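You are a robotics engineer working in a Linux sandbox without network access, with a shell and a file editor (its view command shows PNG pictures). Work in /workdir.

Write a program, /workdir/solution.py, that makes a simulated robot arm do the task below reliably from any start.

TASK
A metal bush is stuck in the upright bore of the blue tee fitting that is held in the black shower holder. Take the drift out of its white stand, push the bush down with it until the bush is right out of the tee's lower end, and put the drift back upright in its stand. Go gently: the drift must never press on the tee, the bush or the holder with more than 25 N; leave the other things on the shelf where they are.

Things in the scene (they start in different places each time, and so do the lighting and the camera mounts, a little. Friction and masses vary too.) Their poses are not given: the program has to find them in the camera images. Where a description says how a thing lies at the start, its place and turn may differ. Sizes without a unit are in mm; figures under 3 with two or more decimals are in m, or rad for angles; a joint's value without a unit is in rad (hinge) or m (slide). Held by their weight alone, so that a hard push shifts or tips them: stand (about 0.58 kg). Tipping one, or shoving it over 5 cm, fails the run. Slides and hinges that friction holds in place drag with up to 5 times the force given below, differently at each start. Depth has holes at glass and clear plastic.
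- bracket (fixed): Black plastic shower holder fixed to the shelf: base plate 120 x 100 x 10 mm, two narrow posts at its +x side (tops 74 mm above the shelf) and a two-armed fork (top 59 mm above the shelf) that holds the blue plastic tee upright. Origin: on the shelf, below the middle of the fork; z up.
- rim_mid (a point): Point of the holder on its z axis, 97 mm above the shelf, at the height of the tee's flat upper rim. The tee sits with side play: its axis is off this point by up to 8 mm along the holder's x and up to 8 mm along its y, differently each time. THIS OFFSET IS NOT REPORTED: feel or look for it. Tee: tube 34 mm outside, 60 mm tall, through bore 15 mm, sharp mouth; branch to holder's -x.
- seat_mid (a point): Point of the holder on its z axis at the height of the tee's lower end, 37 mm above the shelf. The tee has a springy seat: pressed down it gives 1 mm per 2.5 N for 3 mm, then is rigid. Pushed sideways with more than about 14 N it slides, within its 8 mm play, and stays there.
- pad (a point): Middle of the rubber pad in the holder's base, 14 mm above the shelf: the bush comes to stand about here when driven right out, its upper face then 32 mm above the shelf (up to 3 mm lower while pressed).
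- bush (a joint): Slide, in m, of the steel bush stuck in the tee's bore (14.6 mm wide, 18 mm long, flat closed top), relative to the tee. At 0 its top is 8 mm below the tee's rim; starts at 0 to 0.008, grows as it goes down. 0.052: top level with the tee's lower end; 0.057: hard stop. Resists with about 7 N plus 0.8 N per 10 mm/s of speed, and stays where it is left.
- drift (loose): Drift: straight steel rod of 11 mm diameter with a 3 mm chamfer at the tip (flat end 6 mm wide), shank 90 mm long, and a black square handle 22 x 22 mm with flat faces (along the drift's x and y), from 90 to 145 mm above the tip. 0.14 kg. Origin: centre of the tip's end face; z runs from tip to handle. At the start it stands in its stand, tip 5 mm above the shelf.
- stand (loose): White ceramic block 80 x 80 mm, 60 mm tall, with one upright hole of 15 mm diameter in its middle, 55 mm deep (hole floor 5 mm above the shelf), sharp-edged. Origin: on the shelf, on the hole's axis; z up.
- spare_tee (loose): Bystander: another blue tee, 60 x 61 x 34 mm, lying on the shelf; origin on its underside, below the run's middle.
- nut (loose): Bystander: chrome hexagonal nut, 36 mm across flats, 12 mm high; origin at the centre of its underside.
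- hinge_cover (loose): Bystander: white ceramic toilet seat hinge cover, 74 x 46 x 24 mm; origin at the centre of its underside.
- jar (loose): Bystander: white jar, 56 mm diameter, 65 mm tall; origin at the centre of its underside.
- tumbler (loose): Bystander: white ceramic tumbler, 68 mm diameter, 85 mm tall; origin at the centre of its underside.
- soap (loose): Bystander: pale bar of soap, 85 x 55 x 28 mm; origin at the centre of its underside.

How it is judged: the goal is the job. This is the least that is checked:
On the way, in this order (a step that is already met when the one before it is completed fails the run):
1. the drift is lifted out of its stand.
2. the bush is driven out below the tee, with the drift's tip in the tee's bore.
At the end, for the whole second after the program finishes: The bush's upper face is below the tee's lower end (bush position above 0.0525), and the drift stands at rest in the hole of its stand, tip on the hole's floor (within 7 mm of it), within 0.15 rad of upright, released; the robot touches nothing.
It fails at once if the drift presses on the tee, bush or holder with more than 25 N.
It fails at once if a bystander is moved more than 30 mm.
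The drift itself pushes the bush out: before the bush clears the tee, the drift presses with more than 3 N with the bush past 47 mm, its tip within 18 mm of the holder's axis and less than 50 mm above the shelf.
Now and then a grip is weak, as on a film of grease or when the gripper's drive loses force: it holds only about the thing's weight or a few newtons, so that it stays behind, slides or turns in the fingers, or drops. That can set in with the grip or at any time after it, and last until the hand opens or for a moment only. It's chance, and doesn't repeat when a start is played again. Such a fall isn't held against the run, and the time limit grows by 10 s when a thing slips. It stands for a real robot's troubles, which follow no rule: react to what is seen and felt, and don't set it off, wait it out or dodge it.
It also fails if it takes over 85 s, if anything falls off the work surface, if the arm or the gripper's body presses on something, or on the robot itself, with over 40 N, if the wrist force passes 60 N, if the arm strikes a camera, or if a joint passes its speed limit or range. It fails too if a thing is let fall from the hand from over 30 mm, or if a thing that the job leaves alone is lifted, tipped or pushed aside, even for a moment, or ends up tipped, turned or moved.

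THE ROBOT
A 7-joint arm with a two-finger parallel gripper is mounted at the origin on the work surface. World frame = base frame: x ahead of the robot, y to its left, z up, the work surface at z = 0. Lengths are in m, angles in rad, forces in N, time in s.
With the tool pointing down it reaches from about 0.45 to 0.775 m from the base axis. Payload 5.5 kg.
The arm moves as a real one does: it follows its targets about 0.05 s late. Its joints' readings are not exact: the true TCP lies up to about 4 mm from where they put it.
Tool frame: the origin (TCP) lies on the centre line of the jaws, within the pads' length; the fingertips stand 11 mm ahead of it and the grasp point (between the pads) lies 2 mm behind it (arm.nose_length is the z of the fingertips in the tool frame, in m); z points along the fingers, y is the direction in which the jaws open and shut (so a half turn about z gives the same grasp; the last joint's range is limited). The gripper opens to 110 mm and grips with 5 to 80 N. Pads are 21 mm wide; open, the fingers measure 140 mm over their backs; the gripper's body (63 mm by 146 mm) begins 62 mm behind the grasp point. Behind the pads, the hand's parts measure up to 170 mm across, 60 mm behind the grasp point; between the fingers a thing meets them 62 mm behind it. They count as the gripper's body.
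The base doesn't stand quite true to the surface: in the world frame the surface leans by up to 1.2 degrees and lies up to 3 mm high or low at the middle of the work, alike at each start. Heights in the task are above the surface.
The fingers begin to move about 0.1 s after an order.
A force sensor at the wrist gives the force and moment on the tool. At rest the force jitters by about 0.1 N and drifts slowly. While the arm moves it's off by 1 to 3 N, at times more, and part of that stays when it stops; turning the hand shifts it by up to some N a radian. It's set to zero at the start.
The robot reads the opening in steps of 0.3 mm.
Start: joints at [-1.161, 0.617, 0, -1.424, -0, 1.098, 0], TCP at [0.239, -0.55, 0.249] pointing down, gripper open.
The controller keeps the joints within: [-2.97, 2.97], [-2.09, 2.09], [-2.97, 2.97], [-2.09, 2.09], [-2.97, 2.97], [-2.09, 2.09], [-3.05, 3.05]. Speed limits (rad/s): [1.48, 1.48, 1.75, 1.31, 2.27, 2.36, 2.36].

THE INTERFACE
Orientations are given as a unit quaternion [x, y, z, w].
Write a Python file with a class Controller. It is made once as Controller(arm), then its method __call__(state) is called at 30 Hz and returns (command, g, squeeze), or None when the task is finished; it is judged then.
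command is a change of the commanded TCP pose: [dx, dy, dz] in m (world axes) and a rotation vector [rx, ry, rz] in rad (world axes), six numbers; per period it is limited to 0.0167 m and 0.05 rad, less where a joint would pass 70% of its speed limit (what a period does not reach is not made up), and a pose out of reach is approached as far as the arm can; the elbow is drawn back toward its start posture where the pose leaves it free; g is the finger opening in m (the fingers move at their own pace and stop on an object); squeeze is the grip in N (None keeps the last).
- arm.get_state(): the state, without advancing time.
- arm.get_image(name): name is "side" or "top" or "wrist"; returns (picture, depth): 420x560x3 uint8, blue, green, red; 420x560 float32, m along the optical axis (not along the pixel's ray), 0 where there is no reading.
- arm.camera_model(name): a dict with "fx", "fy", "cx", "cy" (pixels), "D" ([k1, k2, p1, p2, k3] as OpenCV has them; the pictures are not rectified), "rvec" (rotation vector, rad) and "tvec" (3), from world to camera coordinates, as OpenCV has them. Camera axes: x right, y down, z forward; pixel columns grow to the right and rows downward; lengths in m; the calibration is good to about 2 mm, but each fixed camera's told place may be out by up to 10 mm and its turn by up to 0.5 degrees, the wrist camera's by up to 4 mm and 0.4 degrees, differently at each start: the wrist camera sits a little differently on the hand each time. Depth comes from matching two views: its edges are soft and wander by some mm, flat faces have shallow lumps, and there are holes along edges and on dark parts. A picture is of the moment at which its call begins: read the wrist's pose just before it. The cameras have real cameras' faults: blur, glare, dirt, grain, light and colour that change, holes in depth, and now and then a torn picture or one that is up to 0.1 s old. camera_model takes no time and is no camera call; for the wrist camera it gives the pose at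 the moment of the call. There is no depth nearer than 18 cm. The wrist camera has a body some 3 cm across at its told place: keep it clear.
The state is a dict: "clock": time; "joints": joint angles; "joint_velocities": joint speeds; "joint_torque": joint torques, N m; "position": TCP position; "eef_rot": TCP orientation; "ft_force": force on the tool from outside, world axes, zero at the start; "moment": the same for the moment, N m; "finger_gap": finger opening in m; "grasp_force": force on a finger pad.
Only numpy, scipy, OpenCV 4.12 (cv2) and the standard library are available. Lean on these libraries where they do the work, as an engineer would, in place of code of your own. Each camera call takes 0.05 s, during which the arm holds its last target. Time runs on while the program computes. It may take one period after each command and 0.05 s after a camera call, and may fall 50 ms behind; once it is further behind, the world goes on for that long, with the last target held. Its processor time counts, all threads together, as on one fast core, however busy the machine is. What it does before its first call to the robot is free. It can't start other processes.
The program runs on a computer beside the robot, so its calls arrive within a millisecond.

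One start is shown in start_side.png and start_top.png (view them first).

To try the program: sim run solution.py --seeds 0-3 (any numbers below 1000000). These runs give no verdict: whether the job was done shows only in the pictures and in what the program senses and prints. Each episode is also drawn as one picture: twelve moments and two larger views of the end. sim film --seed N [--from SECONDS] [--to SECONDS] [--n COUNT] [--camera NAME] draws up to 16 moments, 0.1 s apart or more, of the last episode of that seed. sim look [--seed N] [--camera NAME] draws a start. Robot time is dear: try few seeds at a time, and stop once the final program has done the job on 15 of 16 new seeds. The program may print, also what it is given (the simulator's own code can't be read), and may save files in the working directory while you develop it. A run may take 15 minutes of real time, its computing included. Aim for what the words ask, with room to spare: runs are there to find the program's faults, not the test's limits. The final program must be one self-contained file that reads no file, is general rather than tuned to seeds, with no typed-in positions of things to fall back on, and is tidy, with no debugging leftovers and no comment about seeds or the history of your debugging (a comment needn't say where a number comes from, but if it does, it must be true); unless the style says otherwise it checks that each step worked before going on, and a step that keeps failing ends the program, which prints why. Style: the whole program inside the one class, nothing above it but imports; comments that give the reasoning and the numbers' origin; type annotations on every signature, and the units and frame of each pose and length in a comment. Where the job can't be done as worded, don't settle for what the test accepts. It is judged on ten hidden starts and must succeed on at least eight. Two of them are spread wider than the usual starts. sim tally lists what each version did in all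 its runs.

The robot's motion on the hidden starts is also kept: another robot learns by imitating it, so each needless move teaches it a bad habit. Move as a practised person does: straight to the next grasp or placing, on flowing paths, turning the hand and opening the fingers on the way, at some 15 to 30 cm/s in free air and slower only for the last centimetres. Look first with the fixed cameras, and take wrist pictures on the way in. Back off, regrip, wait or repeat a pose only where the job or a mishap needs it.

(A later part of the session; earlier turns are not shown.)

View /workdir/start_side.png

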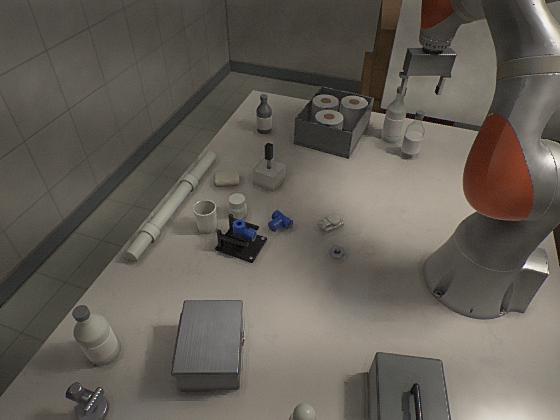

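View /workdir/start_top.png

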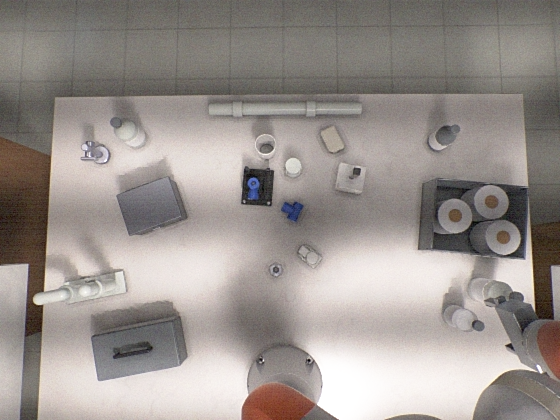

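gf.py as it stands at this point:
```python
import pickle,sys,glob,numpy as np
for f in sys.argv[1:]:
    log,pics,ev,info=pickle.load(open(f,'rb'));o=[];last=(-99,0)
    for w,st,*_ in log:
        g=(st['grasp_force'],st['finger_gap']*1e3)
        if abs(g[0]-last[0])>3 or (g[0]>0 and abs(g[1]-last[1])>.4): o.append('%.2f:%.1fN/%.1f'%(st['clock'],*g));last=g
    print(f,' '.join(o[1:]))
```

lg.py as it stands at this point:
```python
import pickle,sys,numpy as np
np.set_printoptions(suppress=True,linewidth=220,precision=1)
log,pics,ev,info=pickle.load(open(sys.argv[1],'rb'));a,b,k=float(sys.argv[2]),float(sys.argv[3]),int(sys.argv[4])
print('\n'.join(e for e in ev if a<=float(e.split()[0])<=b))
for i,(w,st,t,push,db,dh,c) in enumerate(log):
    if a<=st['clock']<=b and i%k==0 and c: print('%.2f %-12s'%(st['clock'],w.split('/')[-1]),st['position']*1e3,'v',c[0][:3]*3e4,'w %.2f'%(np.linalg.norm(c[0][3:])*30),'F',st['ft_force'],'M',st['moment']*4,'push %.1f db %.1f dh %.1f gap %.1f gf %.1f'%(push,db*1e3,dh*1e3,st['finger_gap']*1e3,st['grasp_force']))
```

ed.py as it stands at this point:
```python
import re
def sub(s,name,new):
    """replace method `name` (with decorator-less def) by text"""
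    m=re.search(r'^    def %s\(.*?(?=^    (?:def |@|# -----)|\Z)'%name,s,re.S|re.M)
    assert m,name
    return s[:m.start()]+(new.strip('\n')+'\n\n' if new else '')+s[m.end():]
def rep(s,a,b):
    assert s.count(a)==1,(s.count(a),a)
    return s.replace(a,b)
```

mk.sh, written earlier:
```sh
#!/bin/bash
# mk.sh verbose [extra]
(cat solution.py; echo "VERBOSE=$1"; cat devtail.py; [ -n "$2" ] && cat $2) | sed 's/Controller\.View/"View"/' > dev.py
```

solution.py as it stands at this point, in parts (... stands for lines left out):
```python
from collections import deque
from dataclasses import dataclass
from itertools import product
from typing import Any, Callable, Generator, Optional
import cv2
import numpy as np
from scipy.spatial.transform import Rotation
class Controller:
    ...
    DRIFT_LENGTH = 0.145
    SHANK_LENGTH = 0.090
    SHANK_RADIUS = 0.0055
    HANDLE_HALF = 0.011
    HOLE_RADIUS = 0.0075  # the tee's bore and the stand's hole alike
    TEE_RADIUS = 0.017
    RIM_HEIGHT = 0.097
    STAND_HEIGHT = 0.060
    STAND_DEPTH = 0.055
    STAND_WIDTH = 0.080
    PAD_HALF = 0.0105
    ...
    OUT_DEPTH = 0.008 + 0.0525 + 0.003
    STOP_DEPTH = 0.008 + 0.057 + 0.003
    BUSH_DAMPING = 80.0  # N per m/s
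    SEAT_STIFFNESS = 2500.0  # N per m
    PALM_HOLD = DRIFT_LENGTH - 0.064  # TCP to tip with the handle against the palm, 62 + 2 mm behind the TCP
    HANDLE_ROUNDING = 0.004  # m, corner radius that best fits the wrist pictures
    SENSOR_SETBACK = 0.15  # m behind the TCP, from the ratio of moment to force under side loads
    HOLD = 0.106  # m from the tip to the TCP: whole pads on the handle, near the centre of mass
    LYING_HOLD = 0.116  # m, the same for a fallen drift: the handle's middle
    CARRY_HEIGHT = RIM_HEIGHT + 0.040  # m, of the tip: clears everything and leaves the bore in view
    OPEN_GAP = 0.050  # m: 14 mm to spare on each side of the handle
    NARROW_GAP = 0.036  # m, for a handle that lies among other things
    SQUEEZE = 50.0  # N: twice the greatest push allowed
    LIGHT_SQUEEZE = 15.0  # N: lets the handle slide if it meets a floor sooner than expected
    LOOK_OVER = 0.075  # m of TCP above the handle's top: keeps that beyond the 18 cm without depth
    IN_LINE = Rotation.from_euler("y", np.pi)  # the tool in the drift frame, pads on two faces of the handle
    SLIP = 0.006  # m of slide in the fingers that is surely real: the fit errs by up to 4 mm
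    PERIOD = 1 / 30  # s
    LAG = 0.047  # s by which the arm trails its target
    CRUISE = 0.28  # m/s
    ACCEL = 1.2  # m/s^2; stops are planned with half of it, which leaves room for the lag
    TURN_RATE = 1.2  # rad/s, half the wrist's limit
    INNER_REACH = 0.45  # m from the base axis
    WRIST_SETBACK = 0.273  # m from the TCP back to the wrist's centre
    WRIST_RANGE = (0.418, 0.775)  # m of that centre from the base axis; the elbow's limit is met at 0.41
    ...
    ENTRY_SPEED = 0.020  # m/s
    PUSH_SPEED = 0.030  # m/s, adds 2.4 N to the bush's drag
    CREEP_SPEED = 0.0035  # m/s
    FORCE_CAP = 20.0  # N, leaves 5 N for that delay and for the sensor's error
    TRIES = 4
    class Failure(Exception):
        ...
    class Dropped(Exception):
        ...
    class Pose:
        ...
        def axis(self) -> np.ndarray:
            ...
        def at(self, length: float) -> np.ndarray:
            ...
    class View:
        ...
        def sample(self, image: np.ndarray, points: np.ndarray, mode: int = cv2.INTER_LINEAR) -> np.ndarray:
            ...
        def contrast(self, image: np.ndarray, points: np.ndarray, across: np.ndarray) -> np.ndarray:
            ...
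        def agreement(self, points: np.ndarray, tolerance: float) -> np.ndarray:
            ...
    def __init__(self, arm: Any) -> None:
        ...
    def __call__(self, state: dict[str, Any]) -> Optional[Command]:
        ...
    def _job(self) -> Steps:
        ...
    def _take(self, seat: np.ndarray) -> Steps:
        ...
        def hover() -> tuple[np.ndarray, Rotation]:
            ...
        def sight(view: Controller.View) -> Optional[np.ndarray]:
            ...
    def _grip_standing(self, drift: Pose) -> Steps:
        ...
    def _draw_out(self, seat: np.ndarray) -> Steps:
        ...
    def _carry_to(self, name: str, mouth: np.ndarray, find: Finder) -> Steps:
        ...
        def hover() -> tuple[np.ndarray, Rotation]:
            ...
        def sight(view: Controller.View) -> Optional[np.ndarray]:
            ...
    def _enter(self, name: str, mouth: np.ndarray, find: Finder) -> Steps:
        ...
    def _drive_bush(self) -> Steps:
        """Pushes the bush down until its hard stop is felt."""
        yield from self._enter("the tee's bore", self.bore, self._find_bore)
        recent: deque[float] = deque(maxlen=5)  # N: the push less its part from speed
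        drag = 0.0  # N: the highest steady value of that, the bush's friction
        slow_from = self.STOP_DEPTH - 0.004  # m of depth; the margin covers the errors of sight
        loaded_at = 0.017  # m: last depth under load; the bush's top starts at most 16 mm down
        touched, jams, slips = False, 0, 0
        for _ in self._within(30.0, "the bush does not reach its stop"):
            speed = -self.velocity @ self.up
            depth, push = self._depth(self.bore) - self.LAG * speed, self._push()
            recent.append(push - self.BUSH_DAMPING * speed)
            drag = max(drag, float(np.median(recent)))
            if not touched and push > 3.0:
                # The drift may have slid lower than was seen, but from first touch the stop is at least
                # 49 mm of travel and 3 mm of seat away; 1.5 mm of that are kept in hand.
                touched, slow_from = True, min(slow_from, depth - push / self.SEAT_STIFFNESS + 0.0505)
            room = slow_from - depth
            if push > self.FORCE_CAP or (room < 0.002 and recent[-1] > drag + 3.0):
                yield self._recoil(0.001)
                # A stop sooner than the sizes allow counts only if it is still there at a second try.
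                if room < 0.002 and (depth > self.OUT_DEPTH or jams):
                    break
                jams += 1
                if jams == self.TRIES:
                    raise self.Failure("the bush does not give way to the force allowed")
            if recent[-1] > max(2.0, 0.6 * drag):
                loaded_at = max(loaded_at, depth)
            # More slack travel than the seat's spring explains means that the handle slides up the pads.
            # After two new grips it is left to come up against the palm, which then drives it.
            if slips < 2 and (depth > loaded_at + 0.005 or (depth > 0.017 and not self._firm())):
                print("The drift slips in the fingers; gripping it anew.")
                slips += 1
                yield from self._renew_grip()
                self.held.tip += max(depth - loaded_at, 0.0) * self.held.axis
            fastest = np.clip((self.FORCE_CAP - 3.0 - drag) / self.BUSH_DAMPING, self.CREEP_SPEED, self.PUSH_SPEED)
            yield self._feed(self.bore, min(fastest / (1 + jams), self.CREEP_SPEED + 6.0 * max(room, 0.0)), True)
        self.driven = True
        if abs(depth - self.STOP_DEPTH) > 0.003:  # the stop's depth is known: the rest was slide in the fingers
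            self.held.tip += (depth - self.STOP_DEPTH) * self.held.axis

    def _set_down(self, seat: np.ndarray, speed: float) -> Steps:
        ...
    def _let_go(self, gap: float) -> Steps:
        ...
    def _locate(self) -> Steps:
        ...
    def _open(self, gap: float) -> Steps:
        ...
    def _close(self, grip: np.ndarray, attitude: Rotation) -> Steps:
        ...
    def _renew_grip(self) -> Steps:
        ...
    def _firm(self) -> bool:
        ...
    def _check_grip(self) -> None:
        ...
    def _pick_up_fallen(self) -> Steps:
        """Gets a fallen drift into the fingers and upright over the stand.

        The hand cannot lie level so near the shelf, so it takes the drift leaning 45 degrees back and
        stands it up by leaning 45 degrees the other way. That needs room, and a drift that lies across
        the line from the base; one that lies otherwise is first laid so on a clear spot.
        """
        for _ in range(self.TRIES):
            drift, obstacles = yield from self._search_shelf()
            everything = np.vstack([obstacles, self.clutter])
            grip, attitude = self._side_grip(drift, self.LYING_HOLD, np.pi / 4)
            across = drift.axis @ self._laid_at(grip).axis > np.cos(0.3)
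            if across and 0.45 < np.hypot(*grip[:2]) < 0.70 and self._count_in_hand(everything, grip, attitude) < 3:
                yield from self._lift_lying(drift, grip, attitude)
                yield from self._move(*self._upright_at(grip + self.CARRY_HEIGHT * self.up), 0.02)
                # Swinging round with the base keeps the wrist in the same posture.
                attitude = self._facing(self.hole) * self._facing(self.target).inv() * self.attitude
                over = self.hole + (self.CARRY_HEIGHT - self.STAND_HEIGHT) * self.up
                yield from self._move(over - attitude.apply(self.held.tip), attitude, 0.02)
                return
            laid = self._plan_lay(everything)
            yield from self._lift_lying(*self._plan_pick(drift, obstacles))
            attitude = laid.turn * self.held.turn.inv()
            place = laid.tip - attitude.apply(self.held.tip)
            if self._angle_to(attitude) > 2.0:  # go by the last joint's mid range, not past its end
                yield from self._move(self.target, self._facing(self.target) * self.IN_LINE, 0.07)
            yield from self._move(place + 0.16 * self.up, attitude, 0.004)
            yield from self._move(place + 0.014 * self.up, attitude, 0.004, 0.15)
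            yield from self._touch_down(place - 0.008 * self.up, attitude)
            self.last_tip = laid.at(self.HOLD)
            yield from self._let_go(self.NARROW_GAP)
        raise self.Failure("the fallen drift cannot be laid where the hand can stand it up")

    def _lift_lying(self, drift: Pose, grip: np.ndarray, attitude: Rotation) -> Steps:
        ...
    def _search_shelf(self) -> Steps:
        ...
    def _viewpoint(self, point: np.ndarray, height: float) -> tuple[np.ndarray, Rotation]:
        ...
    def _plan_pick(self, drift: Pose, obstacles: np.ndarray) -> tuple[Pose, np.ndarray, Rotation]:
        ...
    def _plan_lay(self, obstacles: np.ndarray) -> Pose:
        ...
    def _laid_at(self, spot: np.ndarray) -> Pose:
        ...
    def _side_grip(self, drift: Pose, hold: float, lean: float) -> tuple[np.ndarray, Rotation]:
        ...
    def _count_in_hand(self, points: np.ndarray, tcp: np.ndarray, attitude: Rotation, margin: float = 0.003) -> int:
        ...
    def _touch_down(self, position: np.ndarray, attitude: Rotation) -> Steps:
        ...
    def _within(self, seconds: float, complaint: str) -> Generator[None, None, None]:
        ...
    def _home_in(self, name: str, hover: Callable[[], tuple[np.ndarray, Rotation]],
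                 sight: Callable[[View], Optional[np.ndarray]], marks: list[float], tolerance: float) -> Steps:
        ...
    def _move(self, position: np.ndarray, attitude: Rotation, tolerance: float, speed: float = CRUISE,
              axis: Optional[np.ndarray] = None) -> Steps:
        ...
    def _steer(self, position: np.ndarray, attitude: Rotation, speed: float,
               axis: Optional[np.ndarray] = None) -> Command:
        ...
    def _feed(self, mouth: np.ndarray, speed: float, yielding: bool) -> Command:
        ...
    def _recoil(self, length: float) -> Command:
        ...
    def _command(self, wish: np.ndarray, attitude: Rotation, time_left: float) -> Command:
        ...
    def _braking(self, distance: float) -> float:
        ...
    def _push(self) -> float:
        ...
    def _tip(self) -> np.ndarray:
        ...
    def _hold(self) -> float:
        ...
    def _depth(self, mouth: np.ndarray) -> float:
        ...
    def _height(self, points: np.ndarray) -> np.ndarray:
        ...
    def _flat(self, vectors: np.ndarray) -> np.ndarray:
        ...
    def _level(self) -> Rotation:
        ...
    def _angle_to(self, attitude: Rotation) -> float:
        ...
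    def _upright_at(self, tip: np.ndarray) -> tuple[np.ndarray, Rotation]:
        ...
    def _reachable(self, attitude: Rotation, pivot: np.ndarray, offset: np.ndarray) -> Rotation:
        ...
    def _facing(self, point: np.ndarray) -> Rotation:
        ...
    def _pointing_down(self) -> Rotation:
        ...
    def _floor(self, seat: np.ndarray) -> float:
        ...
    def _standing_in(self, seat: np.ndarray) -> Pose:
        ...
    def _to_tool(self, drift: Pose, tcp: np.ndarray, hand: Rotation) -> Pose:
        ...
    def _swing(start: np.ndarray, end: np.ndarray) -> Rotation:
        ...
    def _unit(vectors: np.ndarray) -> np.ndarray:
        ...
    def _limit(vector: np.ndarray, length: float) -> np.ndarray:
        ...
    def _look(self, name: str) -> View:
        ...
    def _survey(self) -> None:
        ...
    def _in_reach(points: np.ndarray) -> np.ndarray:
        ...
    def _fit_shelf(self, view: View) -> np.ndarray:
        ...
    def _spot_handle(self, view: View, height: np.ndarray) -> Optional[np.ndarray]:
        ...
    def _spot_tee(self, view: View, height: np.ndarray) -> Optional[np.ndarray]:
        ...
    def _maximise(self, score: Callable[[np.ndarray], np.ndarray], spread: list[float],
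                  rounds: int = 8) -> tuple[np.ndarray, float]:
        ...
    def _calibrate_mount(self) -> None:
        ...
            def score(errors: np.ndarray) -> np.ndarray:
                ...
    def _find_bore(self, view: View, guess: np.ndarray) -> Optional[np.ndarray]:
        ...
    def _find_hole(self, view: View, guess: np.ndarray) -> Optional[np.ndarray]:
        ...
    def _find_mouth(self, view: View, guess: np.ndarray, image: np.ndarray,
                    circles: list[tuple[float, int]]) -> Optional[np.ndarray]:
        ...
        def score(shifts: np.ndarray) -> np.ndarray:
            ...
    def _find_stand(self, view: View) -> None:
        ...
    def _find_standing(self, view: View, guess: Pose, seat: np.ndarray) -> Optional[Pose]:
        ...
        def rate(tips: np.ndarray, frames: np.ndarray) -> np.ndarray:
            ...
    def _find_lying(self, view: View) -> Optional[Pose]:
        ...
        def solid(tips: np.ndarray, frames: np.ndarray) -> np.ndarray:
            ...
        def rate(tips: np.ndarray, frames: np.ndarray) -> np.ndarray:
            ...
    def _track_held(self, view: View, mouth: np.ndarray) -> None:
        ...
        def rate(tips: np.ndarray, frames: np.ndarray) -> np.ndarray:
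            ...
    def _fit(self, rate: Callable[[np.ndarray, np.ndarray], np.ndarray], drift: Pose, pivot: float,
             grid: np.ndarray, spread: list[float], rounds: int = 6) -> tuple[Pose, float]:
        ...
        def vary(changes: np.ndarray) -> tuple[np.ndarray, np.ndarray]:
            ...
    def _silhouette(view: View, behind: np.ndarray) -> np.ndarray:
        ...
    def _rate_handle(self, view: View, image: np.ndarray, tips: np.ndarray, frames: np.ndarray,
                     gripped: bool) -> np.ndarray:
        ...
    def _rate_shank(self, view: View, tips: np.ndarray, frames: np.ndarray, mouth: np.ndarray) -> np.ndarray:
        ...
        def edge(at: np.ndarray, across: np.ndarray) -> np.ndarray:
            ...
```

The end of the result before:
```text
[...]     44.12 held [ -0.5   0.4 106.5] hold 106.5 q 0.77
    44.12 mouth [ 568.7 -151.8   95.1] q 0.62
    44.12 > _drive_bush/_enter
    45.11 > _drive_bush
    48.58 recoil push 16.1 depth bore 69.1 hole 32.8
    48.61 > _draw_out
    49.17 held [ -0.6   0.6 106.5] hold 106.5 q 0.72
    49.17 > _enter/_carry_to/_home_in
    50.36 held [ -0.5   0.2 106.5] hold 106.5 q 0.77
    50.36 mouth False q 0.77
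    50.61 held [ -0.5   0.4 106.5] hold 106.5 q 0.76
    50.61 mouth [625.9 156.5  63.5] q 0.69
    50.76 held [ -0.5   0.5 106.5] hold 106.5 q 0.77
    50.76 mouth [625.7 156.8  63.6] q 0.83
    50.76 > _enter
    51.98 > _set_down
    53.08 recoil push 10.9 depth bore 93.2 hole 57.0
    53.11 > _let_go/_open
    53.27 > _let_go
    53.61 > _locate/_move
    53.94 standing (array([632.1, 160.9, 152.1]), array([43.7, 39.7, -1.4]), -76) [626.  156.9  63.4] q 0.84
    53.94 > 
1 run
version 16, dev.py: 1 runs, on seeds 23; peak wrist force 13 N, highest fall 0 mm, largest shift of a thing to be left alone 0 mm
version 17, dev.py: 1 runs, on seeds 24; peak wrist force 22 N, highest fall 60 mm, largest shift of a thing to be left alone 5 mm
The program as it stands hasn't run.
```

```bash
cd /workdir && f=$(ls -t data/run_*.pkl | head -1); python3 - <<EOF
import pickle
log,pics,ev,d=pickle.load(open("$f",'rb'))
print('\n'.join(e[:150] for e in ev[:40]))
import numpy as np
F=np.array([np.linalg.norm(l[1]['ft_force']) for l in log]);T=np.array([l[1]['clock'] for l in log])
for i in np.where(F>13)[0]: print('%.2f %.1f %s'%(T[i],F[i],log[i][0]))
EOF
sim film --seed 24 --from 6 --to 9 --n 12 --camera side
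```

```text
0.00 > _take/_home_in
2.65 standing (array([627.2, 156.9, 152.1]), array([  7. , -15.5,  -0.5]), -18) [625.8 157.3  63.1] q 0.90
3.07 standing (array([627.7, 156.4, 152.2]), array([ 6.5, -7.1, -0.2]), -14) [626.9 157.3  63.3] q 0.81
3.28 standing (array([628.3, 156.2, 152.4]), array([14.9, -8.1, -0.4]), -17) [626.3 158.   63.4] q 0.79
3.28 > _take/_grip_standing
4.17 > _take/_grip_standing/_close
4.43 > _draw_out
4.93 held [ -0.3  -0.9 106.4] hold 106.4 q 0.64
4.93 > _drive_bush/_enter/_carry_to/_home_in
6.05 held [  1.8  -0.2 110.8] hold 110.7 q 0.80
6.05 mouth [ 568.7 -150.9   94.5] q 0.64
6.33 held [  1.   -0.2 110.8] hold 110.7 q 0.71
6.33 mouth [ 568.5 -155.    94.2] q 0.72
6.48 held [  1.7   0.5 110.8] hold 110.7 q 0.68
6.48 mouth [ 569.  -150.9   95. ] q 0.66
6.48 > _drive_bush/_enter
7.47 > _drive_bush
7.47 FAULT dropbore
7.97 recoil push 1.2 depth bore 19.1 hole -17.2
7.97 > _drive_bush/_renew_grip
8.00 > _drive_bush/_renew_grip/_open
8.30 > _drive_bush/_renew_grip/_close
9.30 > _locate/_move
9.93 standing None [626.3 158.   63.4] q 0.66
9.93 > _locate
10.02 standing None [626.3 158.   63.4] q 0.66
10.10 standing None [626.3 158.   63.4] q 0.66
10.18 standing None [626.3 158.   63.4] q 0.66
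10.27 > _pick_up_fallen/_search_shelf/_move
10.77 lying None q 0.52
12.11 lying (array([440.3, -79.8,  13.3]), array([-99. , -14.1,   1.5]), array([  1.7,  -1.5, 100. ])) q 0.71
13.50 lying (array([440.4, -79.7,  12.8]), array([-98.8, -15.1,   2.9]), array([ 3.1, -1.3, 99.9])) q 0.74
13.50 > _pick_up_fallen/_lift_lying/_move
15.64 > _pick_up_fallen/_lift_lying/_touch_down
17.81 recoil push -0.6 depth bore 185.8 hole 149.5
17.84 > _pick_up_fallen/_lift_lying/_close
18.04 > _pick_up_fallen/_lift_lying/_move
19.04 > _pick_up_fallen/_move
22.34 > _pick_up_fallen/_touch_down
23.01 recoil push 14.4 depth bore 84.9 hole 48.6
23.01 13.3 _pick_up_fallen/_touch_down
23.04 34.3 _pick_up_fallen/_let_go/_open
45.61 13.2 _drive_bush
45.64 13.2 _drive_bush
45.88 13.0 _drive_bush
45.94 13.2 _drive_bush
45.98 13.6 _drive_bush
46.01 13.3 _drive_bush
46.41 13.2 _drive_bush
46.44 13.3 _drive_bush
46.48 13.2 _drive_bush
46.51 13.1 _drive_bush
46.54 13.2 _drive_bush
46.58 13.1 _drive_bush
46.61 13.3 _drive_bush
46.64 13.2 _drive_bush
46.67 13.3 _drive_bush
46.77 13.2 _drive_bush
46.81 13.3 _drive_bush
46.88 13.1 _drive_bush
46.91 13.5 _drive_bush
46.94 13.2 _drive_bush
48.58 14.9 _drive_bush
48.61 13.1 _draw_out
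picture: /workdir/pics/part_3_24.png
```

View /workdir/pics/part_3_24.png

```bash
cd /workdir && f=$(ls -t data/run_*.pkl | head -1); python3 gf.py $f; python3 lg.py $f 4.4 9.4 3 | cut -c1-200
```

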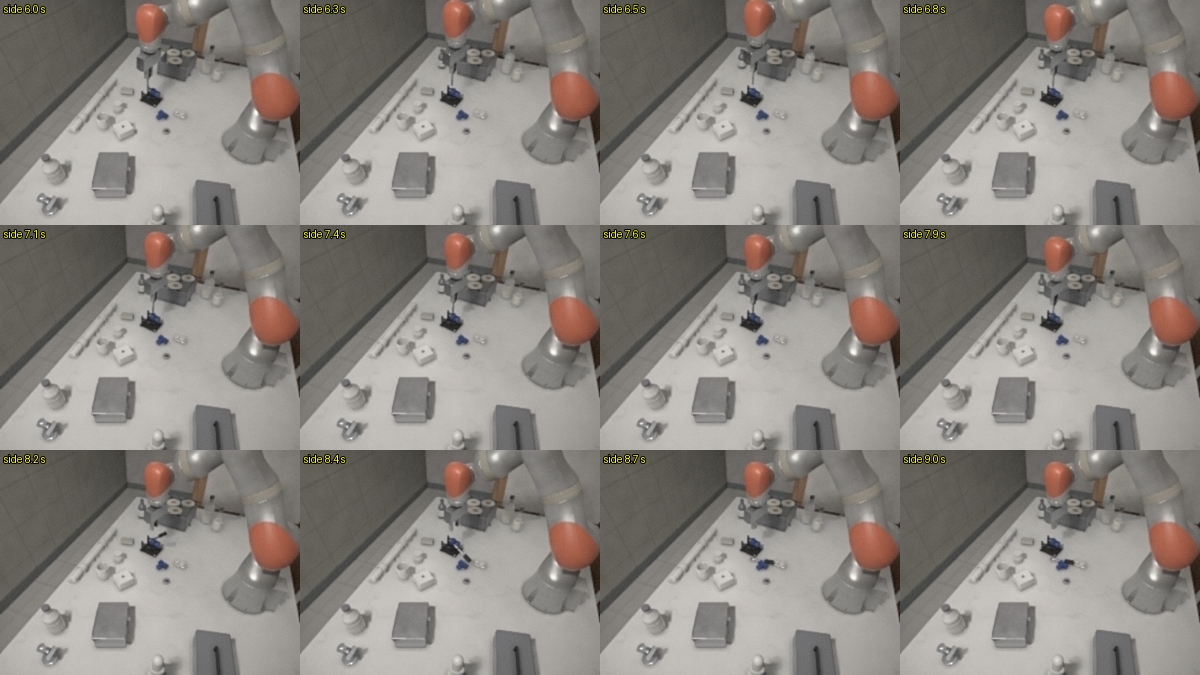

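```text
data/run_187_603.pkl 4.37:0.0N/24.1 4.40:49.9N/21.9 5.38:21.1N/21.9 5.42:11.4N/21.9 5.52:50.0N/21.9 7.60:0.0N/25.3 18.01:20.0N/21.9 18.04:49.7N/21.6 23.18:0.0N/26.4 32.23:12.3N/21.9 32.26:49.9N/21.6 36.19:15.9N/21.9 36.23:9.7N/21.9 36.29:50.0N/21.6 38.02:15.0N/21.9 39.23:0.0N/26.7 41.89:50.0N/21.9 52.01:15.0N/21.9 53.24:0.0N/26.7
4.43 > _draw_out
4.93 held [ -0.3  -0.9 106.4] hold 106.4 q 0.64
4.93 > _drive_bush/_enter/_carry_to/_home_in
6.05 held [  1.8  -0.2 110.8] hold 110.7 q 0.80
6.05 mouth [ 568.7 -150.9   94.5] q 0.64
6.33 held [  1.   -0.2 110.8] hold 110.7 q 0.71
6.33 mouth [ 568.5 -155.    94.2] q 0.72
6.48 held [  1.7   0.5 110.8] hold 110.7 q 0.68
6.48 mouth [ 569.  -150.9   95. ] q 0.66
6.48 > _drive_bush/_enter
7.47 > _drive_bush
7.47 FAULT dropbore
7.97 recoil push 1.2 depth bore 19.1 hole -17.2
7.97 > _drive_bush/_renew_grip
8.00 > _drive_bush/_renew_grip/_open
8.30 > _drive_bush/_renew_grip/_close
9.30 > _locate/_move
4.40 _close       [627.5 157.1 114. ] v [-0.   0.2 -2.3] w 0.00 F [-1.5 -1.   4. ] M [-0.9  0.6 -0. ] push 5.8 db -17.3 dh -50.3 gap 21.9 gf 49.9
4.50 _draw_out    [627.4 157.1 114.6] v [  0.9  -1.9 117.7] w 0.00 F [-0.1 -0.1 -4.5] M [-0.3 -0.  -0. ] push -2.6 db 81.2 dh 48.2 gap 21.9 gf 49.9
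4.60 _draw_out    [627.2 156.9 124.4] v [  1.7  -2.9 180. ] w 0.00 F [-1.3  0.2 -3.7] M [-0.2  0.  -0. ] push -1.8 db 63.9 dh 30.9 gap 21.9 gf 49.9
4.70 _draw_out    [627.6 156.7 142.3] v [  1.8  -2.9 180. ] w 0.00 F [-0.1  1.  -1.7] M [-0.2 -0.   0. ] push 0.1 db 46.0 dh 13.0 gap 21.9 gf 49.9
4.80 _draw_out    [627.9 156.4 160.4] v [  1.5  -3.  180. ] w 0.00 F [-0.5  0.1 -1.2] M [-0.2 -0.1 -0. ] push 0.6 db 28.0 dh -5.0 gap 21.9 gf 49.9
4.90 _draw_out    [628.  156.1 178.4] v [  1.3  -3.  180. ] w 0.00 F [-0.6 -0.4 -3.2] M [-0.2 -0.   0. ] push -1.3 db 10.0 dh -23.0 gap 21.9 gf 49.9
5.05 _home_in     [627.9 154.9 196.8] v [ -23.8 -120.1  175.2] w 0.04 F [-0.2  3.2 -6. ] M [0.6 0.  0. ] push -4.2 db -8.4 dh -41.4 gap 21.9 gf 49.9
5.15 _home_in     [625.8 144.8 213.7] v [ -47.5 -229.1  135.6] w 0.04 F [0.5 2.7 0.2] M [ 0.7 -0.2 -0. ] push 2.0 db -23.8 dh -56.8 gap 21.9 gf 49.9
5.25 _home_in     [621.6 123.5 228.1] v [ -56.4 -266.9   62.9] w 0.04 F [-0.5  2.7  1. ] M [ 0.2 -0.1 -0.1] push 2.8 db -32.3 dh -65.3 gap 21.9 gf 49.9
5.35 _home_in     [616.1  96.7 235.3] v [ -58.1 -272.5   27.6] w 0.04 F [ 1.1  0.6 -0.7] M [-0.2  0.1 -0. ] push 1.1 db -36.4 dh -69.4 gap 21.9 gf 49.9
5.45 _home_in     [610.2  69.4 238.4] v [ -58.6 -273.6   10.4] w 0.04 F [-0.6  1.1 -0.4] M [-0.2  0.  -0. ] push 1.4 db -38.3 dh -71.4 gap 21.9 gf 9.8
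5.55 _home_in     [604.3  42.  239.6] v [ -58.7 -273.8    2.5] w 0.04 F [-1.2  0.8 -1.3] M [-0.2  0.1 -0.1] push 0.5 db -39.2 dh -72.2 gap 21.9 gf 50.0
5.65 _home_in     [598.4  14.6 239.9] v [ -58.8 -273.8   -1. ] w 0.04 F [-0.6  0.9 -0.3] M [-0.2  0.1 -0. ] push 1.5 db -39.6 dh -72.6 gap 21.9 gf 50.0
5.75 _home_in     [592.5 -12.7 239.9] v [ -58.8 -273.7   -2.6] w 0.04 F [-0.5 -1.2 -0.4] M [-0.2  0.1 -0.1] push 1.5 db -39.8 dh -72.8 gap 21.9 gf 50.0
5.85 _home_in     [586.7 -40.1 239.6] v [ -58.8 -273.7   -3.4] w 0.04 F [ 0.5  1.8 -1.6] M [-0.1  0.2 -0. ] push 0.3 db -39.9 dh -72.9 gap 21.9 gf 50.0
5.95 _home_in     [580.8 -67.5 239.3] v [ -57.8 -269.4   -3.6] w 0.04 F [-1.3  0.5  0.4] M [-0.1  0.2 -0. ] push 2.2 db -39.9 dh -72.9 gap 21.9 gf 50.0
6.05 _home_in     [575.  -94.2 238.9] v [ -32.7 -236.3   26.9] w 0.14 F [ 0.  -0.8 -1.5] M [-0.6  0.4 -0.1] push 0.4 db -33.7 dh -69.6 gap 21.9 gf 50.0
6.20 _home_in     [ 571.1 -116.8  239.9] v [ -23.8 -172.3   11. ] w 0.07 F [-1.4 -0.1 -1.2] M [ 0.1  0.2 -0. ] push 0.7 db -35.6 dh -71.5 gap 21.9 gf 50.0
6.30 _home_in     [ 568.5 -135.1  241.4] v [-11.2 -80.7   5.1] w 0.04 F [-0.3 -2.6 -1. ] M [-0.9  0.5 -0. ] push 0.9 db -36.4 dh -72.3 gap 21.9 gf 50.0
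6.45 _home_in     [ 567.2 -144.9  241.9] v [ -5.3 -51.9   2.1] w 0.01 F [ 0.1  1.7 -1.3] M [0.5 0.2 0.1] push 0.6 db -37.1 dh -72.7 gap 21.9 gf 50.0
6.60 _enter       [ 566.7 -151.   241.3] v [  -1.7  -11.1 -110.4] w 0.03 F [0.7 0.2 1.4] M [ 0.1  0.2 -0. ] push 3.2 db -28.9 dh -65.3 gap 21.9 gf 50.0
6.70 _enter       [ 566.6 -152.6  232.1] v [  -0.4    5.7 -106.5] w 0.02 F [ 0.1 -0.3 -0. ] M [-0.3  0.3  0. ] push 1.9 db -15.9 dh -52.2 gap 21.9 gf 50.0
6.80 _enter       [ 566.3 -151.8  220. ] v [ -0.3   2.3 -48.9] w 0.01 F [-1.   0.1 -3.7] M [ 0.1  0.4 -0.1] push -1.8 db -9.5 dh -45.8 gap 21.9 gf 50.0
6.90 _enter       [ 566.2 -151.5  214.3] v [  0.1   0.7 -22.1] w 0.01 F [ 0.4 -0.3 -2.2] M [ 0.   0.4 -0.1] push -0.4 db -6.6 dh -42.9 gap 21.9 gf 50.0
7.00 _enter       [ 566.3 -151.4  211.8] v [  0.1   0.2 -20. ] w 0.00 F [-0.5  0.1 -1. ] M [-0.1  0.3  0. ] push 0.8 db -4.5 dh -40.8 gap 21.9 gf 50.0
7.10 _enter       [ 566.3 -151.4  209.9] v [ -0.1   0.1 -20. ] w 0.00 F [-0.1  0.1 -0.7] M [0.  0.3 0. ] push 1.1 db -2.5 dh -38.8 gap 21.9 gf 50.0
7.20 _enter       [ 566.3 -151.4  207.9] v [ -0.1   0.1 -20. ] w 0.00 F [ 0.2 -0.3 -1. ] M [-0.   0.4 -0. ] push -0.2 db -0.5 dh -36.8 gap 21.9 gf 50.0
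7.30 _enter       [ 566.3 -151.4  205.9] v [ -0.2   0.1 -20. ] w 0.00 F [ 0.3 -0.2 -1.3] M [-0.   0.3 -0. ] push -0.6 db 1.5 dh -34.8 gap 21.9 gf 50.0
7.40 _enter       [ 566.3 -151.4  203.9] v [ -0.2   0.2 -20. ] w 0.00 F [-0.1 -0.4 -1.3] M [ 0.   0.3 -0. ] push -0.5 db 3.5 dh -32.8 gap 21.9 gf 50.0
7.50 _drive_bush  [ 566.3 -151.3  201.8] v [ -0.3   0.4 -30. ] w 0.00 F [-0.3 -0.3 -0.8] M [0.  0.3 0. ] push -0.0 db 6.2 dh -30.2 gap 21.9 gf 50.0
7.60 _drive_bush  [ 566.3 -151.3  199. ] v [ -0.3   0.4 -30. ] w 0.00 F [-0.5 -0.5  0.4] M [-0.   0.2 -0.1] push 1.1 db 9.1 dh -27.2 gap 25.3 gf 0.0
7.70 _drive_bush  [ 566.3 -151.3  196. ] v [ -0.3   0.5 -30. ] w 0.00 F [-0.2 -0.4  0.4] M [-0.1  0.3 -0. ] push 1.1 db 12.1 dh -24.2 gap 29.5 gf 0.0
7.80 _drive_bush  [ 566.2 -151.2  193. ] v [ -0.3   0.5 -30. ] w 0.00 F [-0.4  0.4 -0.1] M [-0.1  0.2 -0. ] push 0.7 db 15.1 dh -21.2 gap 29.8 gf 0.0
7.90 _drive_bush  [ 566.2 -151.2  190. ] v [ -0.3   0.5 -30. ] w 0.00 F [-0.1 -0.5  0.3] M [-0.   0.2 -0. ] push 1.0 db 18.1 dh -18.2 gap 30.1 gf 0.0
8.00 _open        [ 566.2 -151.1  187.2] v [0. 0. 0.] w 0.00 F [ 0.3 -0.1 -3. ] M [-0.   0.3  0. ] push -2.2 db 17.8 dh -18.5 gap 30.1 gf 0.0
8.10 _open        [ 566.2 -151.1  188.1] v [ 0.1 -0.1  0.7] w 0.00 F [ 0.  -0.2  0.4] M [0.  0.2 0. ] push 1.1 db 17.8 dh -18.6 gap 30.1 gf 0.0
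8.20 _open        [ 566.2 -151.1  188.2] v [-0. -0.  0.] w 0.00 F [ 0.   0.  -0.2] M [-0.   0.3  0. ] push 0.5 db 17.7 dh -18.6 gap 30.1 gf 0.0
8.30 _close       [ 566.2 -151.2  188.2] v [-0.   0.  -0.2] w 0.00 F [-0.4 -0.2  0.1] M [-0.   0.3  0. ] push 0.8 db 17.7 dh -18.6 gap 34.9 gf 0.0
8.40 _close       [ 566.2 -151.1  188.2] v [-0.1  0.  -0.2] w 0.00 F [-0. -0.  0.] M [-0.   0.2 -0. ] push 0.7 db 17.7 dh -18.6 gap 48.0 gf 0.0
8.50 _close       [ 566.2 -151.1  188.1] v [-0.1  0.  -0.2] w 0.00 F [-0.1 -0.  -0. ] M [-0.1  0.3 -0. ] push 0.7 db 17.7 dh -18.6 gap 23.9 gf 0.0
8.60 _close       [ 566.2 -151.1  188.1] v [-0.   0.  -0.2] w 0.00 F [-0.2 -0.1 -0.1] M [-0.   0.3 -0. ] push 0.7 db 17.7 dh -18.6 gap 3.1 gf 0.0
8.70 _close       [ 566.2 -151.1  188.1] v [-0.   0.  -0.1] w 0.00 F [-0.1 -0.1  0.1] M [-0.   0.3 -0.1] push 0.8 db 17.7 dh -18.6 gap 0.6 gf 0.0
8.80 _close       [ 566.2 -151.1  188.1] v [-0.   0.  -0.1] w 0.00 F [-0.  -0.2  0.1] M [-0.   0.3 -0. ] push 0.8 db 17.7 dh -18.6 gap 0.6 gf 0.0
8.90 _close       [ 566.2 -151.1  188.1] v [-0.   0.  -0.1] w 0.00 F [-0.1 -0.2  0. ] M [-0.   0.3 -0. ] push 0.7 db 17.7 dh -18.6 gap 0.6 gf 0.0
9.00 _close       [ 566.2 -151.1  188.1] v [-0.   0.  -0.1] w 0.00 F [-0.1 -0.2 -0.1] M [ 0.   0.2 -0. ] push 0.7 db 17.7 dh -18.6 gap 0.6 gf 0.0
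9.10 _close       [ 566.2 -151.1  188. ] v [-0.  0. -0.] w 0.00 F [-0.  -0.2  0.1] M [-0.   0.3 -0.1] push 0.9 db 17.7 dh -18.6 gap 0.6 gf 0.0
9.20 _close       [ 566.2 -151.1  188. ] v [-0.  0. -0.] w 0.00 F [ 0.  -0.2  0.1] M [-0.   0.2 -0. ] push 0.8 db 17.7 dh -18.6 gap 0.6 gf 0.0
9.30 _move        [ 566.2 -151.1  188. ] v [ 3.9 -1.9 39.7] w 0.20 F [-0.1  0.  -0. ] M [-0.   0.2  0. ] push 0.7 db 16.4 dh -19.9 gap 0.6 gf 0.0
9.40 _move        [ 566.2 -151.2  191. ] v [ 13.8  -7.1 159.2] w 0.16 F [-0.7  0.1 -3.1] M [-0.   0.4 -0.1] push -2.3 db 4.3 dh -32.0 gap 0.6 gf 0.0
```

```bash
cd /workdir && python3 - <<'EOF'
from ed import *
s=open('solution.py').read()
s=rep(s,"self._touch_down(place - 0.008 * self.up, attitude)","self._touch_down(place - 0.003 * self.up, attitude)")
open('solution.py','w').write(s)
EOF
sim run solution.py --seeds 100-103
```

```text
seed 100: ran (16.93 s)
  peaks (forces smoothed over 0.04 s; joint_speed as a share of its limit): {'wrist_N': 19.09, 'joint_speed': 0.47}
  printed:
    Done: the bush is out and the drift is back in its stand.
seed 101: ran (16.92 s)
  peaks (forces smoothed over 0.04 s; joint_speed as a share of its limit): {'wrist_N': 13.98, 'joint_speed': 0.53}
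  printed:
    Done: the bush is out and the drift is back in its stand.
seed 102: ran (16.2 s)
  peaks (forces smoothed over 0.04 s; joint_speed as a share of its limit): {'wrist_N': 15.31, 'joint_speed': 0.4}
  printed:
    Done: the bush is out and the drift is back in its stand.
seed 103: ran (18.58 s)
  peaks (forces smoothed over 0.04 s; joint_speed as a share of its limit): {'wrist_N': 14.82, 'joint_speed': 0.49}
  printed:
    Done: the bush is out and the drift is back in its stand.
seed 100 drawn, picture: /workdir/pics/film_43_100.png
seed 101 drawn, picture: /workdir/pics/film_43_101.png
seed 102 drawn, picture: /workdir/pics/film_43_102.png
seed 103 drawn, picture: /workdir/pics/film_43_103.png
4 run
```

View /workdir/pics/film_43_100.png

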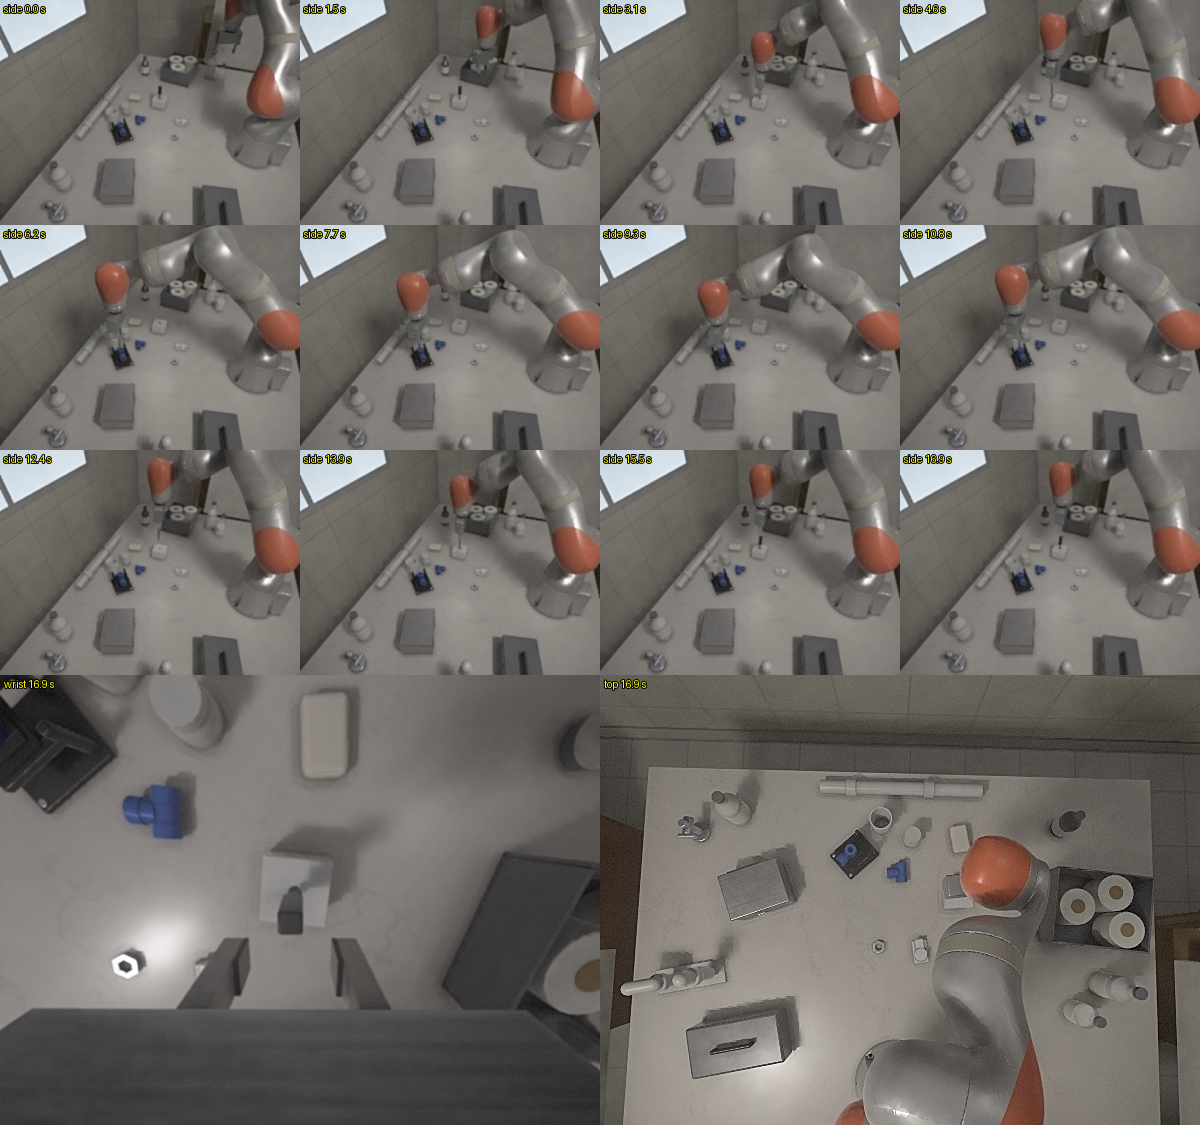

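```bash
cd /workdir && ./mk.sh 0 && sim run dev.py --seeds 100 | grep -v drawn; f=$(ls -t data/run_*.pkl | head -1); python3 - <<EOF
import pickle
log,pics,ev,d=pickle.load(open("$f",'rb'))
import numpy as np
for l in log:
    if l[0] in('_drive_bush',) or l[3]>8: print('%.2f %s push %.1f F %s db %.1f'%(l[1]['clock'],l[0],l[3],np.round(l[1]['ft_force'],1),l[4]*1e3))
EOF
```

```text
seed 100: ran (16.93 s)
  peaks (forces smoothed over 0.04 s; joint_speed as a share of its limit): {'wrist_N': 19.09, 'joint_speed': 0.47}
  printed:
    Done: the bush is out and the drift is back in its stand.
    data/run_630_865.pkl push median 8.7 max 20.4 pics 16
    10.32 recoil push 20.4 depth bore 68.4 hole 30.3; 14.72 recoil push 4.1 depth bore 93.2 hole 55.1
1 run
6.62 _drive_bush push -0.1 F [ 0.1  0.2 -0.9] db 5.4
6.65 _drive_bush push 0.4 F [ 0.4  0.5 -0.5] db 6.4
6.68 _drive_bush push 0.1 F [ 0.8  0.6 -0.8] db 7.4
6.72 _drive_bush push -0.2 F [ 0.8  0.3 -1. ] db 8.4
6.75 _drive_bush push -0.7 F [ 0.1  0.4 -1.5] db 9.4
6.78 _drive_bush push -0.2 F [ 0. -0. -1.] db 10.4
6.82 _drive_bush push -0.6 F [ 0.1  0.2 -1.5] db 11.4
6.85 _drive_bush push -0.2 F [ 0.3  0.6 -1. ] db 12.4
6.88 _drive_bush push -0.1 F [ 0.1  0.7 -0.9] db 13.4
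6.92 _drive_bush push 0.4 F [-0.3  0.7 -0.4] db 14.4
6.95 _drive_bush push 2.6 F [-0.   0.5  1.8] db 15.4
6.98 _drive_bush push 5.0 F [0.2 0.3 4.2] db 16.4
7.02 _drive_bush push 7.9 F [-0.4  0.4  7.1] db 17.4
7.05 _drive_bush push 9.6 F [-0.5 -0.3  8.8] db 18.3
7.08 _drive_bush push 9.4 F [-0.4 -0.6  8.6] db 19.3
7.12 _drive_bush push 9.6 F [-0.6  0.1  8.8] db 20.3
7.15 _drive_bush push 10.1 F [-0.7 -0.2  9.3] db 21.2
7.18 _drive_bush push 10.0 F [-0.7 -0.1  9.2] db 22.2
7.22 _drive_bush push 10.0 F [-0.4  0.2  9.2] db 23.2
7.25 _drive_bush push 10.0 F [-0.3 -0.3  9.1] db 24.1
7.28 _drive_bush push 9.9 F [0.1 0.1 9.1] db 25.1
7.32 _drive_bush push 10.3 F [-0.  -0.1  9.5] db 26.1
7.35 _drive_bush push 9.6 F [-0.2  0.3  8.8] db 27.1
7.38 _drive_bush push 9.5 F [0.5 0.2 8.6] db 28.1
7.42 _drive_bush push 9.6 F [-0.1  0.8  8.8] db 29.0
7.45 _drive_bush push 9.8 F [0.5 0.5 9. ] db 30.0
7.48 _drive_bush push 10.1 F [0.6 0.8 9.3] db 31.0
7.52 _drive_bush push 10.2 F [1.1 0.2 9.4] db 32.0
7.55 _drive_bush push 10.4 F [1.  1.  9.6] db 33.0
7.58 _drive_bush push 10.3 F [0.9 0.2 9.5] db 34.0
7.62 _drive_bush push 9.9 F [ 1.  -0.2  9.1] db 34.9
7.65 _drive_bush push 10.0 F [0.5 0.2 9.2] db 35.9
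7.68 _drive_bush push 9.4 F [ 0.7 -0.2  8.6] db 36.9
7.72 _drive_bush push 9.6 F [1.3 0.7 8.8] db 37.9
7.75 _drive_bush push 9.9 F [1.1 0.  9.1] db 38.9
7.78 _drive_bush push 10.0 F [1.  0.1 9.1] db 39.9
7.82 _drive_bush push 10.2 F [0.7 0.4 9.4] db 40.9
7.85 _drive_bush push 10.0 F [0.8 0.4 9.2] db 41.9
7.88 _drive_bush push 10.3 F [ 0.7 -0.1  9.5] db 42.9
7.92 _drive_bush push 10.3 F [1.1 0.3 9.5] db 43.9
7.95 _drive_bush push 10.6 F [1.1 0.4 9.8] db 44.9
7.98 _drive_bush push 10.5 F [1.1 0.5 9.6] db 45.9
8.02 _drive_bush push 10.2 F [0.8 0.6 9.3] db 46.9
8.05 _drive_bush push 10.3 F [1.  0.9 9.4] db 47.9
8.08 _drive_bush push 10.0 F [0.4 0.  9.1] db 48.9
8.12 _drive_bush push 9.8 F [0.5 0.4 9. ] db 49.9
8.15 _drive_bush push 10.0 F [0.4 0.2 9.2] db 50.9
8.18 _drive_bush push 10.2 F [0.3 0.2 9.4] db 51.9
8.22 _drive_bush push 10.3 F [1.  0.2 9.4] db 52.9
8.25 _drive_bush push 10.4 F [0.6 0.4 9.6] db 53.9
8.28 _drive_bush push 10.3 F [0.8 0.  9.5] db 54.9
8.32 _drive_bush push 10.2 F [0.8 0.1 9.3] db 55.9
8.35 _drive_bush push 9.9 F [ 0.6 -0.1  9.1] db 56.9
8.38 _drive_bush push 10.2 F [0.5 0.1 9.4] db 57.9
8.42 _drive_bush push 9.6 F [0.8 0.6 8.8] db 58.9
8.45 _drive_bush push 9.8 F [0.9 0.3 9. ] db 59.9
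8.48 _drive_bush push 9.9 F [0.8 0.5 9.1] db 60.8
8.52 _drive_bush push 10.2 F [1.  0.3 9.4] db 61.5
8.55 _drive_bush push 9.6 F [0.6 0.3 8.8] db 62.0
8.58 _drive_bush push 8.8 F [0.9 0.6 8. ] db 62.3
8.62 _drive_bush push 8.5 F [0.9 0.6 7.7] db 62.6
8.65 _drive_bush push 7.9 F [0.9 0.9 7.1] db 62.7
8.68 _drive_bush push 8.2 F [1.1 0.8 7.4] db 62.9
8.72 _drive_bush push 7.9 F [1.3 0.7 7.1] db 63.0
8.75 _drive_bush push 7.7 F [1.1 0.4 6.9] db 63.1
8.78 _drive_bush push 7.7 F [0.7 0.4 6.9] db 63.2
8.82 _drive_bush push 7.7 F [0.8 0.4 6.8] db 63.4
8.85 _drive_bush push 7.5 F [0.6 0.3 6.7] db 63.5
8.88 _drive_bush push 7.9 F [0.3 0.4 7.1] db 63.6
8.92 _drive_bush push 8.0 F [0.4 0.3 7.2] db 63.7
8.95 _drive_bush push 8.1 F [0.3 0.4 7.2] db 63.9
8.98 _drive_bush push 8.0 F [0.4 0.4 7.2] db 64.0
9.02 _drive_bush push 8.0 F [0.4 0.5 7.2] db 64.1
9.05 _drive_bush push 8.1 F [0.3 0.5 7.3] db 64.2
9.08 _drive_bush push 8.1 F [0.2 0.5 7.3] db 64.3
9.12 _drive_bush push 7.8 F [-0.   0.4  7. ] db 64.5
9.15 _drive_bush push 7.9 F [-0.1  0.4  7.1] db 64.6
9.18 _drive_bush push 8.0 F [0.2 0.5 7.1] db 64.7
9.22 _drive_bush push 8.1 F [0.4 0.2 7.2] db 64.8
9.25 _drive_bush push 8.1 F [0.3 0.6 7.2] db 64.9
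9.28 _drive_bush push 7.9 F [0.3 0.3 7.1] db 65.1
9.32 _drive_bush push 7.8 F [ 0.2 -0.   7. ] db 65.2
9.35 _drive_bush push 7.8 F [0.2 0.3 7. ] db 65.3
9.38 _drive_bush push 7.9 F [0.1 0.4 7.1] db 65.4
9.42 _drive_bush push 8.0 F [0.2 0.4 7.2] db 65.5
9.45 _drive_bush push 8.1 F [0.1 0.4 7.2] db 65.7
9.48 _drive_bush push 8.0 F [0.  0.3 7.2] db 65.8
9.52 _drive_bush push 7.8 F [0.1 0.5 7. ] db 65.9
9.55 _drive_bush push 7.6 F [0.2 0.4 6.8] db 66.0
9.58 _drive_bush push 7.8 F [0.5 0.2 7. ] db 66.1
9.62 _drive_bush push 7.8 F [0.1 0.3 7. ] db 66.2
9.65 _drive_bush push 7.9 F [-0.   0.4  7.1] db 66.4
9.68 _drive_bush push 7.6 F [-0.1  0.2  6.8] db 66.5
9.72 _drive_bush push 8.1 F [-0.1  0.2  7.2] db 66.6
9.75 _drive_bush push 7.9 F [0.1 0.3 7.1] db 66.7
9.78 _drive_bush push 7.9 F [-0.1  0.5  7.1] db 66.8
9.82 _drive_bush push 8.0 F [0.  0.4 7.2] db 66.9
9.85 _drive_bush push 7.7 F [-0.1  0.3  6.9] db 67.1
9.88 _drive_bush push 7.9 F [-0.1  0.3  7.1] db 67.2
9.92 _drive_bush push 7.7 F [-0.3  0.4  6.9] db 67.3
9.95 _drive_bush push 8.1 F [-0.2  0.6  7.3] db 67.4
9.98 _drive_bush push 8.0 F [-0.3  0.5  7.2] db 67.5
10.02 _drive_bush push 8.0 F [-0.1  0.3  7.2] db 67.6
10.05 _drive_bush push 9.5 F [-0.3  0.3  8.7] db 67.8
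10.08 _drive_bush push 11.2 F [-0.6  0.2 10.3] db 67.9
10.12 _drive_bush push 12.4 F [-0.7 -0.  11.6] db 68.0
10.15 _drive_bush push 13.8 F [-1.  -0.2 13. ] db 68.1
10.18 _drive_bush push 15.1 F [-1.2  0.1 14.3] db 68.2
10.22 _drive_bush push 16.6 F [-1.3 -0.  15.8] db 68.3
10.25 _drive_bush push 17.8 F [-1.5 -0.2 17. ] db 68.4
10.28 _drive_bush push 19.2 F [-1.4 -0.  18.4] db 68.4
10.32 _drive_bush push 20.4 F [-1.4 -0.2 19.6] db 67.3
10.35 _draw_out push 18.7 F [-1.5 -0.1 17.9] db 66.0
14.75 _let_go/_open push 9.3 F [-0.3  0.8  7.8] db 92.7
```

```bash
cd /workdir && python3 - <<'EOF'
import pickle,glob,numpy as np
from collections import deque
for f in sorted(glob.glob('data/run_*.pkl')):
    try: log=pickle.load(open(f,'rb'))[0]
    except Exception as e: continue
    L=[l for l in log if l[0]=='_drive_bush']
    if len(L)<60: continue
    out=[]
    for n in(5,13):
        r=deque(maxlen=n);drag=0;hit=None;worst=-9
        for i in range(1,len(L)):
            v=max(0,min(.03,(L[i-1][4]-L[max(i-2,0)][4])*30))
            r.append(L[i][3]-80*v);drag=max(drag,np.median(r))
            if L[i][4]>.060 and hit is None:
                if r[-1]>drag+3: hit=(len(L)-1-i,round(L[i][3],1),round(L[i][4]*1e3,1))
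                elif i<len(L)-12: worst=max(worst,r[-1]-drag)
        out.append((hit,round(worst,1)))
    print(f,[(h and tuple(map(float,h)),float(w)) for h,w in out])
EOF
python3 - <<'EOF'
import sys;sys.path.insert(0,'/workdir')
from ed import *
s=open('/workdir/solution.py').read()
s=rep(s,"""        recent: deque[float] = deque(maxlen=5)  # N: the push less its part from speed
""","""        # The window is long enough that its median does not climb along with the force at the stop.
        recent: deque[float] = deque(maxlen=13)  # N: the push less its part from speed
""")
open('/workdir/solution.py','w').write(s)
EOF
```

```text
data/run_101_697.pkl [((0.0, 16.2, 90.1), 0.1), ((0.0, 16.2, 90.1), 0.3)]
data/run_119_551.pkl [((0.0, 16.3, 92.6), 0.2), ((0.0, 16.3, 92.6), 0.3)]
data/run_187_603.pkl [((0.0, 16.1, 67.9), -0.2), ((0.0, 16.1, 67.9), -0.1)]
data/run_278_435.pkl [((0.0, 15.3, 66.8), 0.2), ((0.0, 15.3, 66.8), 0.4)]
data/run_558_461.pkl [((0.0, 14.4, 69.1), 0.2), ((0.0, 14.4, 69.1), 0.3)]
data/run_562_873.pkl [((0.0, 12.4, 66.9), 0.3), ((0.0, 12.4, 66.9), 0.5)]
data/run_595_500.pkl [((0.0, 15.3, 73.0), 0.2), ((0.0, 15.3, 73.0), 0.3)]
data/run_630_865.pkl [(None, 0.0), ((7.0, 11.2, 67.9), 0.1)]
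data/run_645_519.pkl [((0.0, 16.4, 69.3), 0.3), ((0.0, 16.4, 69.3), 0.4)]
data/run_790_840.pkl [((0.0, 15.6, 67.5), 0.3), ((0.0, 15.6, 67.5), 0.3)]
```

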